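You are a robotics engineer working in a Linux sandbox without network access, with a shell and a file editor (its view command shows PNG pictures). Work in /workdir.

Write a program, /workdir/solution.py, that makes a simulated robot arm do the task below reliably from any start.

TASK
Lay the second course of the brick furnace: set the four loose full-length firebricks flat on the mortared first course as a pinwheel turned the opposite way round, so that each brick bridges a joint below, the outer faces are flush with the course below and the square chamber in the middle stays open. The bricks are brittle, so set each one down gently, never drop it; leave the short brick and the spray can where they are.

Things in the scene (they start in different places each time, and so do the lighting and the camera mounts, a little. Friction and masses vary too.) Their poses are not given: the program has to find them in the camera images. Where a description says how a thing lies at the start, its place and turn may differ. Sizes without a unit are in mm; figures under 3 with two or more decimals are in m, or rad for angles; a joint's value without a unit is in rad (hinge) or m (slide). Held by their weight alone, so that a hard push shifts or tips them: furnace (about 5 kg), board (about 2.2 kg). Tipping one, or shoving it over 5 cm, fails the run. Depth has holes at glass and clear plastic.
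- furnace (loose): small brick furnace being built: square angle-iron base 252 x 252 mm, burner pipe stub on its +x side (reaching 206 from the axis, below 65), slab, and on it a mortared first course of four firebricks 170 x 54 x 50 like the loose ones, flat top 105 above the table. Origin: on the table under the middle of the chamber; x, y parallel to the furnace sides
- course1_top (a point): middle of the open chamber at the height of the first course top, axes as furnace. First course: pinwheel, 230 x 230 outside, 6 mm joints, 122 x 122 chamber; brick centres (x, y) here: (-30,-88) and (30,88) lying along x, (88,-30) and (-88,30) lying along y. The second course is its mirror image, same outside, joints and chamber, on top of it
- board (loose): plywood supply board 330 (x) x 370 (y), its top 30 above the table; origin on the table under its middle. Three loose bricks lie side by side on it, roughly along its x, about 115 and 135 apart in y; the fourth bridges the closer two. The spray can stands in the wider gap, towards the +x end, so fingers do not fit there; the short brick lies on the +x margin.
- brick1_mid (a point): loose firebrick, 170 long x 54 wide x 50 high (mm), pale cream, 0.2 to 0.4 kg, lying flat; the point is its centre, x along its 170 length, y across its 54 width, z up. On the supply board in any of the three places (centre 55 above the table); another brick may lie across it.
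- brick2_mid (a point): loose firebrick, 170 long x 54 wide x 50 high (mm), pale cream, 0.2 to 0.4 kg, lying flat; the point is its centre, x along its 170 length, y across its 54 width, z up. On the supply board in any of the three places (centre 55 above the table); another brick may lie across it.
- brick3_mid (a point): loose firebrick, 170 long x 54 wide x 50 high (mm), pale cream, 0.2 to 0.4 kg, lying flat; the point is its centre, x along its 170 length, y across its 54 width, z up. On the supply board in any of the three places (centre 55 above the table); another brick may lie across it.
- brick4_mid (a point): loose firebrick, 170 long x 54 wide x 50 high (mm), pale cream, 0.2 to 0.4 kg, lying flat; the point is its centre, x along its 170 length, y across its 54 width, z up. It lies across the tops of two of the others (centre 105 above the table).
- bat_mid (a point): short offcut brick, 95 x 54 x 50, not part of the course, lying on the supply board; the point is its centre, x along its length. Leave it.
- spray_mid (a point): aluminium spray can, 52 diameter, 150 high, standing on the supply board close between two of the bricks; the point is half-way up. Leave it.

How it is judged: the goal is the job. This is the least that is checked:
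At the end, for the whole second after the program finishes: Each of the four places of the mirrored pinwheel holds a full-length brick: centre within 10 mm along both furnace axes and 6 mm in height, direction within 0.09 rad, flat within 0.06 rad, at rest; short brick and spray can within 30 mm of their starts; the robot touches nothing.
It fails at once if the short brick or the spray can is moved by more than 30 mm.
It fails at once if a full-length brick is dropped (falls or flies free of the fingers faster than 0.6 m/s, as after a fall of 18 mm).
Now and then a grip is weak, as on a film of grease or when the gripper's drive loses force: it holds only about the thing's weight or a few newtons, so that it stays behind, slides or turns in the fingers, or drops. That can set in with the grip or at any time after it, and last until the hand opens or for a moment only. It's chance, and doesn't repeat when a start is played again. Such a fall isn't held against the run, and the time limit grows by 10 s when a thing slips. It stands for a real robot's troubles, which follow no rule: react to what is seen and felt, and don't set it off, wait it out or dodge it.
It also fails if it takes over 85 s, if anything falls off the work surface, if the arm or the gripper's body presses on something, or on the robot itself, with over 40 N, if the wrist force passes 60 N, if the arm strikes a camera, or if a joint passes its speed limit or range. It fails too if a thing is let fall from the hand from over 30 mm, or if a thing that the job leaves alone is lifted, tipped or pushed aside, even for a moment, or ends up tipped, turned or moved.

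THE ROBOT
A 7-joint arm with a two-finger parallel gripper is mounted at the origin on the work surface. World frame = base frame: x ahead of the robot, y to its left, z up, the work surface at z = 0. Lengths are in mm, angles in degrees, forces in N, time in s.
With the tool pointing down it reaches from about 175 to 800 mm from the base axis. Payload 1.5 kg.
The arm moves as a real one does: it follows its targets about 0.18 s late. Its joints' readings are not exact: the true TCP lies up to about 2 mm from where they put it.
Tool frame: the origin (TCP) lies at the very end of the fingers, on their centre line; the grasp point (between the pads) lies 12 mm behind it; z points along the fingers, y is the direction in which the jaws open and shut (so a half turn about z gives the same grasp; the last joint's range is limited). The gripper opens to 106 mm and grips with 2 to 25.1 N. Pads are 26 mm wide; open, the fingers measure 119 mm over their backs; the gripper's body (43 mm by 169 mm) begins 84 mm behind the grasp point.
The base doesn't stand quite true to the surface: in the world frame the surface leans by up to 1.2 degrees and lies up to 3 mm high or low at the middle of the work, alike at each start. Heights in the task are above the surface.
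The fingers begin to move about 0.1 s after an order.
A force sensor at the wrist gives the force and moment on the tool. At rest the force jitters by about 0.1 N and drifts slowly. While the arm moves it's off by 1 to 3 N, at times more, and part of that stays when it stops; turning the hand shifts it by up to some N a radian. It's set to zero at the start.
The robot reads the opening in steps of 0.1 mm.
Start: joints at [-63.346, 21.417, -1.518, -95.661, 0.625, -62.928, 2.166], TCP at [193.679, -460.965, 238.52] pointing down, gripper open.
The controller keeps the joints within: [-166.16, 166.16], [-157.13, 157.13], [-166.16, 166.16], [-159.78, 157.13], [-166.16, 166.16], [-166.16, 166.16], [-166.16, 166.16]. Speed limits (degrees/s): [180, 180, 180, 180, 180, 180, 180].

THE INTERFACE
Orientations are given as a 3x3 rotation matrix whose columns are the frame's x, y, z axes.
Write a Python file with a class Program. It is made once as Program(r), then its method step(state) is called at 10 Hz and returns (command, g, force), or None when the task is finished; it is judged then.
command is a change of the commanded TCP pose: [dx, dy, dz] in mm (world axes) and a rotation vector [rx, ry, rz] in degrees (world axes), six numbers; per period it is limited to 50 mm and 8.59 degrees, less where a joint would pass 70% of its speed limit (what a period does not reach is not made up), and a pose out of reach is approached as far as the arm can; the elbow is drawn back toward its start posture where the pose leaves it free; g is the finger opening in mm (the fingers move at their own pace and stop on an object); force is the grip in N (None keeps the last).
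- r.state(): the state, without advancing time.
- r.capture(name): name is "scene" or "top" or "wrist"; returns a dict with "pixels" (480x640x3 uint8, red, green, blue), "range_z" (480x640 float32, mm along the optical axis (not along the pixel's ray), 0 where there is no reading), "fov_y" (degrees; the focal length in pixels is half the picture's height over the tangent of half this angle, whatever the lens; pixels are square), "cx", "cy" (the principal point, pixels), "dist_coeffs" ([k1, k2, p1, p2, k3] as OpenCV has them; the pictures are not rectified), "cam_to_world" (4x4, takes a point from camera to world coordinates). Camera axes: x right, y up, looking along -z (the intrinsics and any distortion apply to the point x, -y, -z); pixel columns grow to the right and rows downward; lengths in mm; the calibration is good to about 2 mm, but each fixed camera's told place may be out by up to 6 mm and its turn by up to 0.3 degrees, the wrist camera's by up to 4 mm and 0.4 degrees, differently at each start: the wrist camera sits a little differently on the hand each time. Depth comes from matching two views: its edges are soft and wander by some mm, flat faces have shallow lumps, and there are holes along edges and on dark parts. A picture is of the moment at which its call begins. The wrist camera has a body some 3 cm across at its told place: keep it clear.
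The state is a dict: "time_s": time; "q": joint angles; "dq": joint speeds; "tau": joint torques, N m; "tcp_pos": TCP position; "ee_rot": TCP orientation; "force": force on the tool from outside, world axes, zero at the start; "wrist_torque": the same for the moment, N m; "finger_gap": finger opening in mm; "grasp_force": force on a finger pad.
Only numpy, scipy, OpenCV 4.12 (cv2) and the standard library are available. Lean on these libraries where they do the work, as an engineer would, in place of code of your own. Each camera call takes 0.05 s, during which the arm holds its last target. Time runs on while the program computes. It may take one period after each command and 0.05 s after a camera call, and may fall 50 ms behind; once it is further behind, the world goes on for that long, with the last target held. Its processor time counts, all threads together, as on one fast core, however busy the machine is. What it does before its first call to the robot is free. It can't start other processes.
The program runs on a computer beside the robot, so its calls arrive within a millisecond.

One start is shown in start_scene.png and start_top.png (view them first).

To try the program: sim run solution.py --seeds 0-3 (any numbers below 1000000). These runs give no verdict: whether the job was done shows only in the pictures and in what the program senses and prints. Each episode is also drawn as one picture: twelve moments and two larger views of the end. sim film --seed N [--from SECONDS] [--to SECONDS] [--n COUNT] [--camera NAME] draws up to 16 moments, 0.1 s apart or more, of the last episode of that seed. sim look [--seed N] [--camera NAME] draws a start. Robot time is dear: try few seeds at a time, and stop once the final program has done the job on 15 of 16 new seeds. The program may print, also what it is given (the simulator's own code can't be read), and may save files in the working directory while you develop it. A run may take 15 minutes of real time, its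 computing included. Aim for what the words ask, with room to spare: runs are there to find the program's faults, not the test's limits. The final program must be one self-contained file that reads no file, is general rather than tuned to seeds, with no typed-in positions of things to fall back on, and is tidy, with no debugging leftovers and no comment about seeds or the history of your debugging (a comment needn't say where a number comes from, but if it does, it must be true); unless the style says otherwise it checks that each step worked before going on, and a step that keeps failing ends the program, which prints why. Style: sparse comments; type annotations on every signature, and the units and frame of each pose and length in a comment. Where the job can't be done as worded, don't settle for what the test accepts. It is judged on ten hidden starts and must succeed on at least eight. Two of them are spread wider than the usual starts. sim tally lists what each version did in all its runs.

View /workdir/start_scene.png

View /workdir/start_top.png

```bash
cd /workdir; ls -la; sim --help; sim run --help; sim look --help; sim film --help; nproc; python3 -V
```

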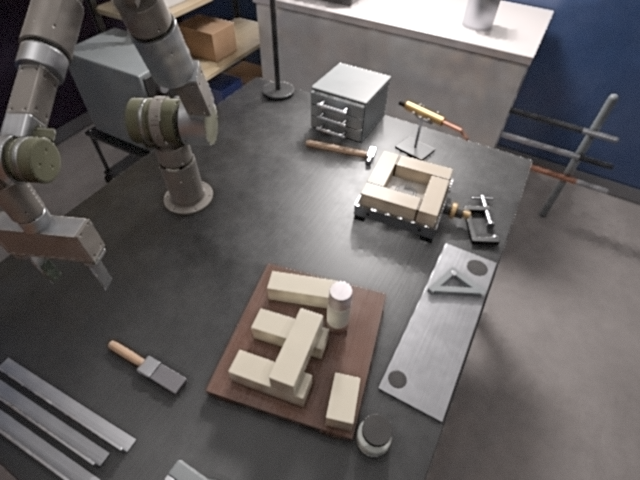

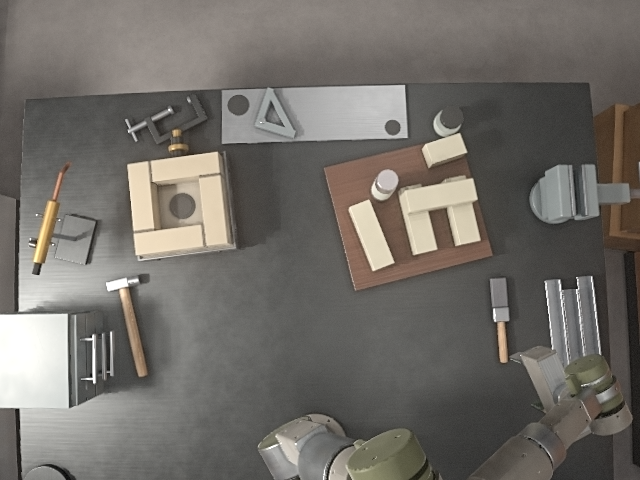

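```text
total 796
drwxr-xr-x  3 agent agent   4096 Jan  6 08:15 .
drwxr-xr-x 23 root  root    4096 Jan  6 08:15 ..
drwxr-xr-x  2 agent agent   4096 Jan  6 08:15 pics
-rw-r--r--  1 agent agent 416725 Jan  1  1970 start_scene.png
-rw-r--r--  1 agent agent 384862 Jan  1  1970 start_top.png
usage: sim [-h] {run,look,film,tally} ...

positional arguments:
  {run,look,film,tally}

options:
  -h, --help            show this help message and exit
usage: sim run [-h] [--seeds SEEDS] [--film] program

positional arguments:
  program

options:
  -h, --help     show this help message and exit
  --seeds SEEDS
  --film
usage: sim look [-h] [--seed SEED] [--camera CAMERA]

options:
  -h, --help       show this help message and exit
  --seed SEED
  --camera CAMERA
usage: sim film [-h] [--seed SEED] [--from START] [--to STOP] [--n N]
                [--camera CAMERA]

options:
  -h, --help       show this help message and exit
  --seed SEED
  --from START
  --to STOP
  --n N
  --camera CAMERA
4
Python 3.13.15
```

```bash
cd /workdir; mkdir -p dev data; cat > dev/cap.py <<'E'
import numpy as np, pickle, time
class Program:
    def __init__(s,r):
        s.r=r; s.n=0
    def step(s,st):
        d={k:s.r.capture(k) for k in ("top","scene","wrist")}
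        d['st']=st
        import os,glob
        n=len(glob.glob('/workdir/data/s*.pkl'))
        pickle.dump(d,open(f'/workdir/data/s{n}.pkl','wb'))
        if n==0:
            print(st)
            for k in ("top","scene","wrist"):
                print(k,{a:b for a,b in d[k].items() if a not in('pixels','range_z')})
        return None
E
time sim run dev/cap.py --seeds 0-7; ls data pics; python3 -c "import cv2,scipy,matplotlib"
```

```text
seed 0: ran (1.45 s)
  peaks (forces smoothed over 0.04 s; joint_speed as a share of its limit): {'wrist_N': 0.1, 'joint_speed': 0.0}
seed 1: ran (1.45 s)
  peaks (forces smoothed over 0.04 s; joint_speed as a share of its limit): {'wrist_N': 0.1, 'joint_speed': 0.0}
seed 2: ran (1.45 s)
  peaks (forces smoothed over 0.04 s; joint_speed as a share of its limit): {'wrist_N': 0.1, 'joint_speed': 0.0}
seed 3: ran (1.45 s)
  peaks (forces smoothed over 0.04 s; joint_speed as a share of its limit): {'wrist_N': 0.1, 'joint_speed': 0.0}
  printed:
    {'time_s': 0.0, 'q': array([-63.35856931,  21.82283953,  -1.45062081, -95.66231104,
             0.72449927, -62.9377308 ,   2.16609544]), 'dq': array([-0.08367871,  0.12892054, -0.05554157, -0.04879641, -0.01260726,
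           -0.00181402, -0.00401928]), 'tau': array([  0.31177732, -23.81458854,  -1.5522058 ,  10.3911374 ,
            -0.62108756,   0.02534753,   0.02975121]), 'tcp_pos': array([ 194.39341526, -460.26521563,  234.85335899]), 'ee_rot': array([[ 0.38742532, -0.9219    , -0.00141982],
           [-0.9218721 , -0.38742489,  0.00733364],
           [-0.00731095, -0.00153235, -0.9999721 ]]), 'force': array([0., 0., 0.]), 'wrist_torque': array([-0.00146049, -0.00203035, -0.00310475]), 'grasp_force': 0.0, 'finger_gap': 105.97599999999998}
    top {'fov_y': 51.91263232504163, 'cx': 326.3903841149624, 'cy': 244.63212545044053, 'dist_coeffs': array([-0.09158914,  0.        ,  0.        ,  0.        ,  0.        ]), 'cam_to_world': array([[ 2.33841954e-02,  9.98024809e-01, -5.83066075e-02,
             4.20689228e+02],
           [-9.99714915e-01,  2.36255274e-02,  3.45301367e-03,
            -2.00290596e+01],
           [ 4.82371766e-03,  5.82092392e-02,  9.98292751e-01,
             1.30474923e+03],
           [ 0.00000000e+00,  0.00000000e+00,  0.00000000e+00,
             1.00000000e+00]])}
    scene {'fov_y': 62.12072136243946, 'cx': 316.63995815531536, 'cy': 242.281894709768, 'dist_coeffs': array([-0.02882734,  0.        ,  0.        ,  0.        ,  0.        ]), 'cam_to_world': array([[ 8.87512640e-01, -3.49578250e-01,  3.00193872e-01,
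             8.28945070e+02],
           [ 4.60586078e-01,  6.92095185e-01, -5.55755990e-01,
            -6.38547242e+02],
           [-1.34825265e-02,  6.31505584e-01,  7.75254100e-01,
             8.94681133e+02],
           [ 0.00000000e+00,  0.00000000e+00,  0.00000000e+00,
             1.00000000e+00]])}
    wrist {'fov_y': 48.13355395997664, 'cx': 323.0116335705258, 'cy': 241.2317178485549, 'dist_coeffs': array([-0.13724565,  0.        ,  0.        ,  0.        ,  0.        ]), 'cam_to_world': array([[-9.22027004e-01,  3.70794435e-01,  1.11255072e-01,
             2.03321365e+02],
           [-3.87124605e-01, -8.82487915e-01, -2.67113496e-01,
            -5.41489141e+02],
           [-8.62941317e-04, -2.89355432e-01,  9.57221338e-01,
             3.87289665e+02],
           [ 0.00000000e+00,  0.00000000e+00,  0.00000000e+00,
             1.00000000e+00]])}
seed 4: ran (1.45 s)
  peaks (forces smoothed over 0.04 s; joint_speed as a share of its limit): {'wrist_N': 0.1, 'joint_speed': 0.0}
seed 5: ran (1.45 s)
  peaks (forces smoothed over 0.04 s; joint_speed as a share of its limit): {'wrist_N': 0.1, 'joint_speed': 0.0}
seed 6: ran (1.45 s)
  peaks (forces smoothed over 0.04 s; joint_speed as a share of its limit): {'wrist_N': 0.1, 'joint_speed': 0.0}
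seed 7: ran (1.45 s)
  peaks (forces smoothed over 0.04 s; joint_speed as a share of its limit): {'wrist_N': 0.1, 'joint_speed': 0.0}
8 run
data:
s0.pkl
s1.pkl
s2.pkl
s3.pkl
s4.pkl
s5.pkl
s6.pkl

pics:

real	0m9.317s
user	0m0.029s
sys	0m0.005s
Traceback (most recent call last):
  File "<string>", line 1, in <module>
    import cv2,scipy,matplotlib
ModuleNotFoundError: No module named 'matplotlib'
```

```bash
cd /workdir; cat > dev/u.py <<'E'
import numpy as np, cv2, pickle
def cloud(c):
    h,w=c['range_z'].shape; f=h/2/np.tan(np.radians(c['fov_y'])/2)
    K=np.array([[f,0,c['cx']],[0,f,c['cy']],[0,0,1]])
    uv=np.stack(np.meshgrid(np.arange(w),np.arange(h)),-1).reshape(-1,1,2).astype(np.float32)
    n=cv2.undistortPoints(uv,K,c['dist_coeffs']).reshape(h,w,2)
    z=c['range_z']; p=np.stack([n[...,0]*z,-n[...,1]*z,-z],-1)
    T=c['cam_to_world']; P=p@T[:3,:3].T+T[:3,3]; P[z==0]=np.nan
    return P
def hm(c,lo=-10,hi=190):
    z=cloud(c)[...,2]; v=cv2.applyColorMap(np.clip((np.nan_to_num(z)-lo)/(hi-lo)*255,0,255).astype(np.uint8),cv2.COLORMAP_TURBO); v[np.isnan(z)]=0
    return v
E
cat > dev/v.py <<'E'
from u import *
D=[pickle.load(open(f'/workdir/data/s{i}.pkl','rb')) for i in range(7)]
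im=[d['top']['pixels'][...,::-1] for d in D[:6]]
cv2.imwrite('/workdir/a.png',np.vstack([np.hstack(im[:3]),np.hstack(im[3:])]))
d=D[0]
cv2.imwrite('/workdir/b.png',np.vstack([np.hstack([d[k]['pixels'][...,::-1] for k in('top','scene','wrist')]),np.hstack([hm(d[k]) for k in('top','scene','wrist')])]))
for d in D:
    T=d['wrist']['cam_to_world'];R=d['st']['ee_rot'];print(R.T@(T[:3,3]-d['st']['tcp_pos']),(R.T@T[:3,:3]).round(3).ravel(), d['top']['cam_to_world'][:3,3])
E
python3 dev/v.py
```

View /workdir/a.png

View /workdir/b.png

```text
[  77.22253      23.00390841 -153.0403958 ] [-0.     0.959  0.282  1.     0.001 -0.001 -0.001  0.282 -0.959] [ 420.68922789  -20.02905956 1304.74922842]
[  77.22052639   23.00493902 -153.03914596] [-0.     0.959  0.282  1.     0.001 -0.001 -0.001  0.282 -0.959] [ 407.65474716   -3.24363659 1303.68365591]
[  77.22284192   23.00415586 -153.03912556] [-0.     0.959  0.282  1.     0.001 -0.001 -0.001  0.282 -0.959] [ 413.60506914  -31.11176429 1277.6455507 ]
[  77.22260286   23.0035859  -153.04132468] [-0.     0.959  0.282  1.     0.001 -0.001 -0.001  0.282 -0.959] [ 396.20042438  -20.26609975 1298.65002051]
[  77.22457667   23.00359096 -153.04040639] [-0.     0.959  0.282  1.     0.001 -0.001 -0.001  0.282 -0.959] [ 397.27322637  -33.32392642 1302.20361159]
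[  77.22522964   23.00169707 -153.0438446 ] [-0.     0.959  0.282  1.     0.001 -0.001 -0.001  0.282 -0.959] [ 392.92000112  -29.89983674 1282.80565309]
[  77.22225802   23.00099514 -153.03809509] [-0.     0.959  0.282  1.     0.001 -0.001 -0.001  0.282 -0.959] [ 433.28887182  -34.50555945 1292.12614328]
```

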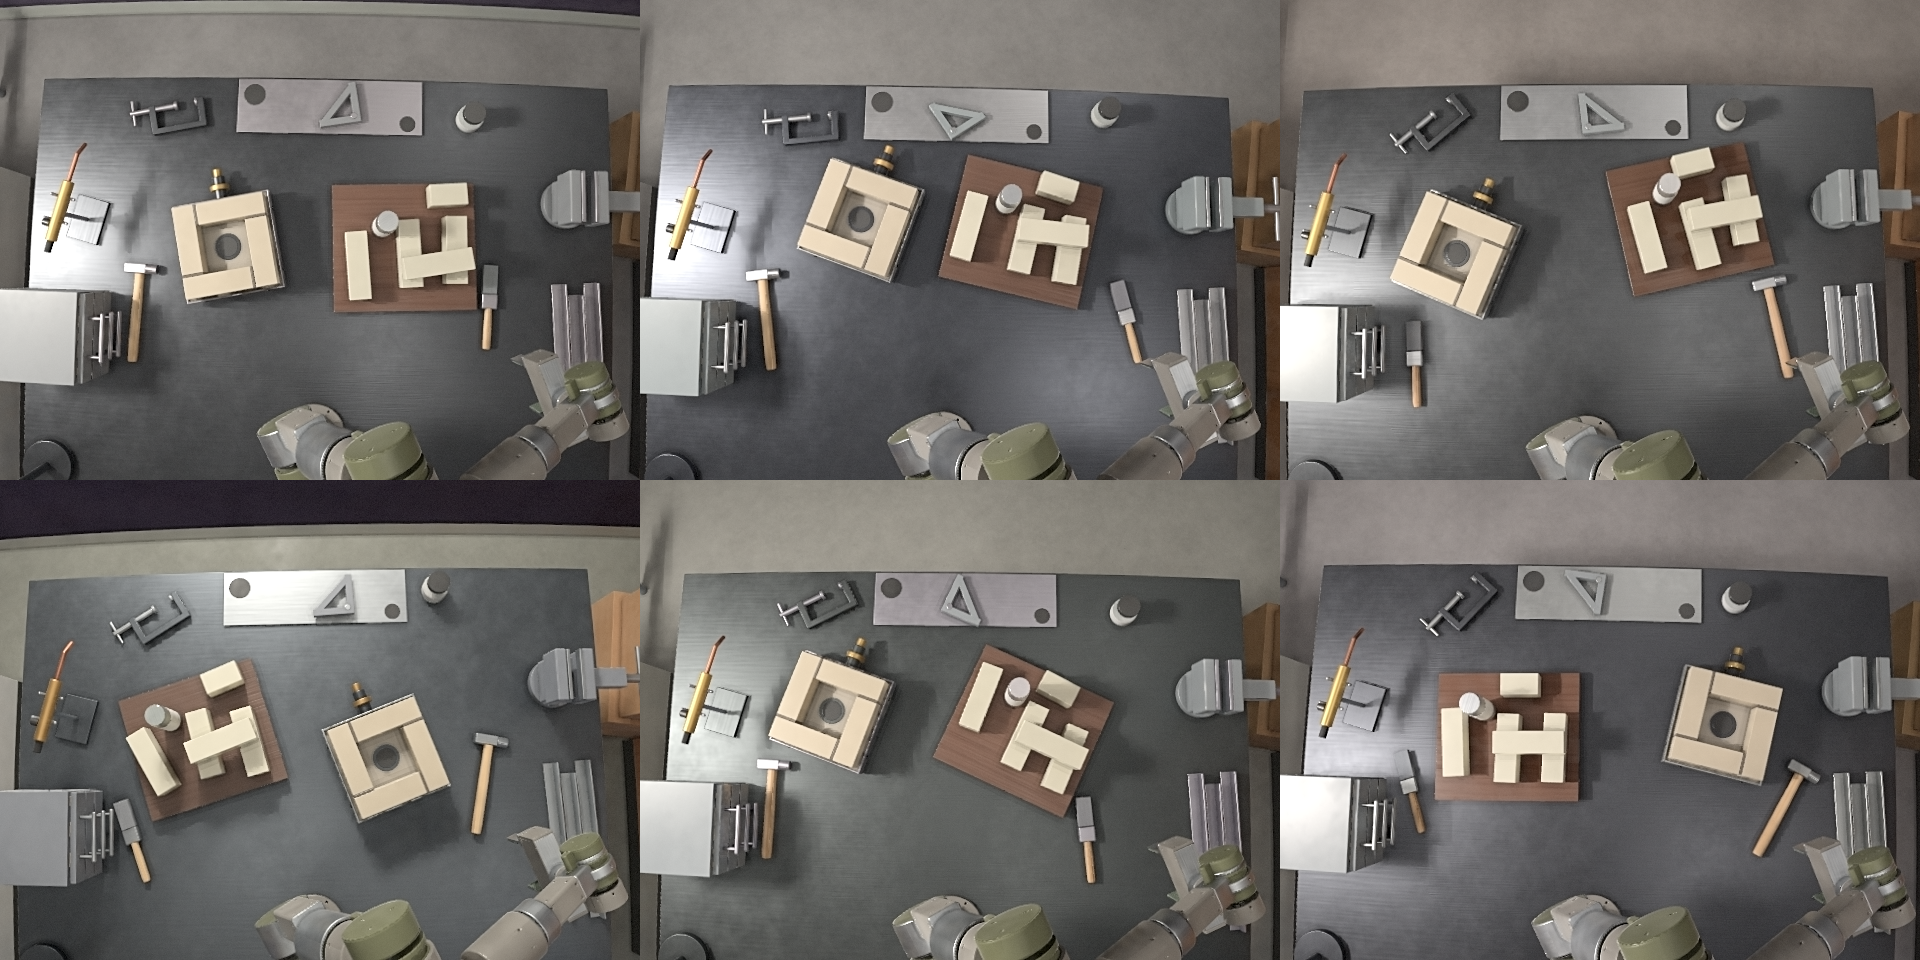

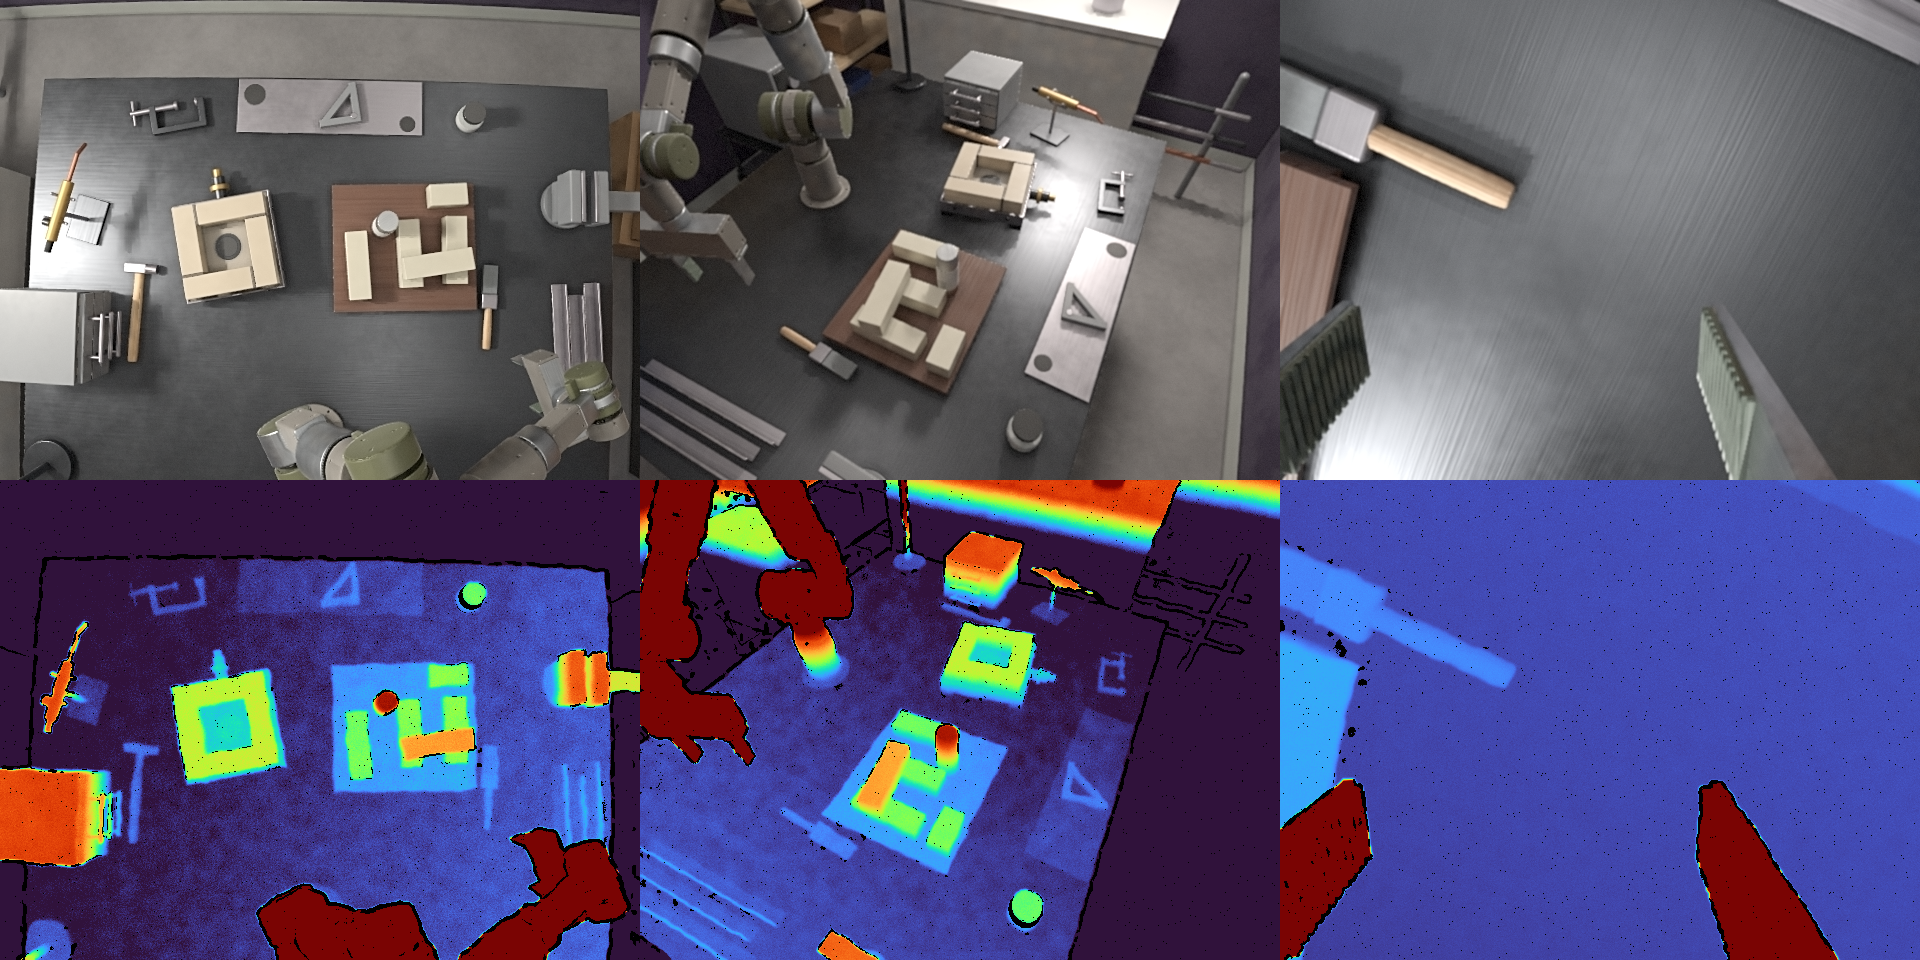

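```bash
cd /workdir; cat > dev/c.py <<'E'
import sys; sys.path.insert(0,'/workdir/dev')
from u import *
def plane(P):
    p=P[::4,::4].reshape(-1,3); p=p[np.isfinite(p[:,2])]
    p=p[(abs(p[:,2])<30)&(p[:,0]>100)&(p[:,0]<750)&(abs(p[:,1])<550)]
    A=np.c_[p[:,:2],np.ones(len(p))]; k=np.ones(len(p),bool)
    for t in (15,10,6,4,3,3):
        c=np.linalg.lstsq(A[k],p[k,2],rcond=None)[0]; k=abs(A@c-p[:,2])<t
    return c
def coarse(cam):
    P=cloud(cam); c=plane(P); h=P[...,2]-P[...,0]*c[0]-P[...,1]*c[1]-c[2]
    out={}
    for name,z in(('f',105),('top',130),('low',80),('can',180)):
        m=cv2.morphologyEx((abs(h-z)<10).astype(np.uint8),cv2.MORPH_OPEN,np.ones((3,3)))
        n,l=cv2.connectedComponents(m); out[name]=[]
        for i in range(1,n):
            p=P[l==i]
            if len(p)>100: out[name].append((cv2.minAreaRect(p[:,:2].astype(np.float32)),np.median(h[l==i])))
    return c,out
if __name__=='__main__':
  for i in range(7):
    d=pickle.load(open(f'/workdir/data/s{i}.pkl','rb'))
    c,o=coarse(d['top']); print(c,plane(cloud(d['scene'])))
    for k in o: print('  ',k,[np.r_[r[0],r[1],r[2],z].round().astype(int).tolist() for r,z in o[k] if abs(r[0][1])<550])
E
python3 dev/c.py
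cat > dev/cap2.py <<'E'
import sys; sys.path.insert(0,'/workdir/dev')
from c import *
from scipy.spatial.transform import Rotation as Rot
import os
def down(y):
    y=np.radians(y);return np.array([[np.cos(y),np.sin(y),0],[np.sin(y),-np.cos(y),0],[0,0,-1]])
class Program:
    def __init__(s,r):
        s.r=r; s.g=s.run(); s.log=[]; s.v=[]; s.gap=106
    def step(s,st):
        s.st=st; c=next(s.g,None)
        if c is None: return None
        s.log.append((st,s.p.copy(),s.y)); return c,s.gap,25
    def go(s,p,y,n,w=6):
        p0,y0=s.p.copy(),s.y
        for i in range(1,n+1):
            u=(1-np.cos(np.pi*i/n))/2; q=p0+(p-p0)*u; yy=y0+(y-y0)*u
            c=np.r_[q-s.p,0,0,yy-s.y]; s.p,s.y=q,yy; yield c
        for i in range(w): yield np.zeros(6)
        s.v.append((s.r.capture('wrist'),s.st))
    def run(s):
        top=s.r.capture('top'); c,o=coarse(top)
        f=[r for r,z in o['f'] if 210<min(r[1]) and max(r[1])<250][0]
        b=[r for r,z in o['top'] if 40<min(r[1])<65 and 150<max(r[1])<185][0]
        s.p=s.st['tcp_pos'].copy(); R=s.st['ee_rot']; s.y=np.degrees(np.arctan2(R[1,0],R[0,0]))
        az=np.degrees(np.arctan2(f[0][1],f[0][0]))
        yield from s.go(s.p+[0,0,60],s.y,5,0)
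        yield from s.go(np.r_[f[0],310],az-90,28)
        yield from s.go(np.r_[f[0],310],az,17)
        yield from s.go(np.r_[f[0],310],az+90,17)
        yield from s.go(np.r_[f[0],230],az+90,8)
        yield from s.go(np.r_[f[0],310],az+90,6,0)
        yield from s.go(np.r_[b[0],310],az+90,20)
        yield from s.go(np.r_[b[0],290],0,20)
        s.gap=60
        yield from s.go(np.r_[b[0],230],0,10)
        pickle.dump((top,s.v,s.log),open(f'/workdir/data/w{int(f[0][0])}.pkl','wb'))
E
sim run dev/cap2.py --seeds 0-2; ls data
```

```text
[-0.00511906 -0.01653759  0.59670588] [-0.00472792 -0.0147062  -1.48801768]
   f [[485, 229, 231, 233, 12, 105], [247, 549, 9, 83, 88, 106]]
   top [[451, -295, 52, 173, 10, 129], [271, 543, 20, 91, 89, 130]]
   low [[839, -395, 54, 52, 5, 75], [626, -330, 54, 98, 4, 80], [531, -349, 82, 60, 4, 80], [514, -231, 93, 56, 4, 81], [444, -103, 167, 57, 7, 79], [418, -350, 24, 53, 6, 79], [401, -237, 15, 45, 8, 80]]
   can [[544, -163, 40, 42, 1, 179]]
[-0.0017579  -0.0124468   1.74398019] [-0.00361305 -0.00816605 -1.62592902]
   f [[579, 221, 232, 230, 72, 105]]
   top [[544, -256, 168, 54, 85, 130], [230, 548, 13, 71, 88, 131]]
   low [[888, -417, 52, 55, 57, 75], [669, -282, 92, 55, 70, 80], [566, -52, 54, 167, 76, 80], [602, -214, 56, 30, 81, 81], [488, -188, 52, 77, 80, 80], [470, -304, 53, 93, 83, 80]]
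   can [[624, -148, 41, 47, 46, 179]]
[-0.00551193 -0.01171799  1.66234254] [-8.79937803e-03 -9.66497134e-03  1.15882865e+01]
   f [[496, 325, 233, 230, 68, 105]]
   top [[585, -329, 55, 169, 10, 130], [233, 548, 21, 147, 86, 131]]
   low [[855, -377, 51, 53, 44, 75], [719, -267, 56, 90, 14, 80], [656, -376, 56, 55, 14, 80], [534, -150, 163, 54, 14, 79], [541, -396, 52, 55, 9, 79], [504, -291, 93, 55, 14, 80]]
   can [[642, -192, 43, 45, 4, 178]]
[-0.00639454 -0.0079297  -4.89099855] [-0.00429442 -0.01083741 -3.04522004]
   f [[425, -184, 234, 232, 21, 105]]
   top [[471, 224, 53, 168, 21, 130]]
   low [[880, -336, 47, 53, 66, 75], [636, 232, 58, 92, 22, 81], [539, 179, 31, 51, 13, 79], [517, 287, 67, 53, 6, 80], [428, 408, 175, 60, 27, 80], [430, 148, 80, 58, 19, 80], [407, 260, 43, 54, 15, 80]]
   can [[529, 365, 51, 40, 88, 179]]
[-6.51671234e-03 -1.31388905e-02 -7.99446876e+00] [ 1.57878044e-02 -1.07040563e-02 -1.52347245e+01]
   f [[549, 320, 231, 232, 71, 105]]
   top [[464, -238, 166, 55, 65, 130], [264, 547, 34, 170, 84, 131]]
   low [[829, -448, 52, 50, 66, 74], [589, -66, 53, 169, 68, 79], [612, -264, 92, 57, 62, 80], [543, -201, 50, 50, 64, 80], [495, -305, 46, 40, 64, 80], [441, -155, 52, 57, 65, 78], [388, -258, 50, 70, 66, 80]]
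   can [[591, -154, 41, 40, 86, 180]]
[-0.00081442 -0.01355769  0.08641621] [-0.00754298 -0.01197636  4.23106306]
   f [[518, -315, 228, 231, 77, 104]]
   top [[458, 157, 50, 170, 2, 129], [188, 538, 78, 27, 1, 130]]
   low [[858, -362, 54, 50, 48, 74], [606, 195, 52, 97, 2, 81], [456, 354, 170, 59, 3, 79], [512, 102, 41, 53, 3, 81], [508, 219, 56, 38, 88, 80], [400, 102, 54, 73, 87, 79], [393, 219, 54, 68, 87, 79]]
   can [[540, 288, 35, 44, 1, 178]]
[-0.00372609 -0.01713244 -0.51039521] [-0.001987   -0.01309226 -0.91720247]
   f [[487, 207, 231, 231, 85, 105], [243, 545, 16, 87, 80, 103]]
   top [[547, -260, 53, 167, 1, 129], [264, 534, 40, 178, 89, 131]]
   low [[832, -388, 48, 58, 4, 74], [726, -227, 52, 91, 3, 79], [625, -201, 54, 102, 88, 80], [618, -323, 63, 54, 1, 79], [553, -66, 168, 52, 4, 79], [501, -323, 48, 45, 86, 79]]
   can [[666, -130, 44, 47, 82, 179]]
seed 0: ran (19.1 s)
  peaks (forces smoothed over 0.04 s; joint_speed as a share of its limit): {'wrist_N': 0.82, 'joint_speed': 0.45}
seed 1: ran (19.1 s)
  peaks (forces smoothed over 0.04 s; joint_speed as a share of its limit): {'wrist_N': 0.77, 'joint_speed': 0.45}
seed 2: ran (19.1 s)
  peaks (forces smoothed over 0.04 s; joint_speed as a share of its limit): {'wrist_N': 0.83, 'joint_speed': 0.44}
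seed 0 drawn, picture: /workdir/pics/film_11_0.png
seed 1 drawn, picture: /workdir/pics/film_11_1.png
seed 2 drawn, picture: /workdir/pics/film_11_2.png
3 run
s0.pkl
s1.pkl
s2.pkl
s3.pkl
s4.pkl
s5.pkl
s6.pkl
w425.pkl
w495.pkl
w579.pkl
```

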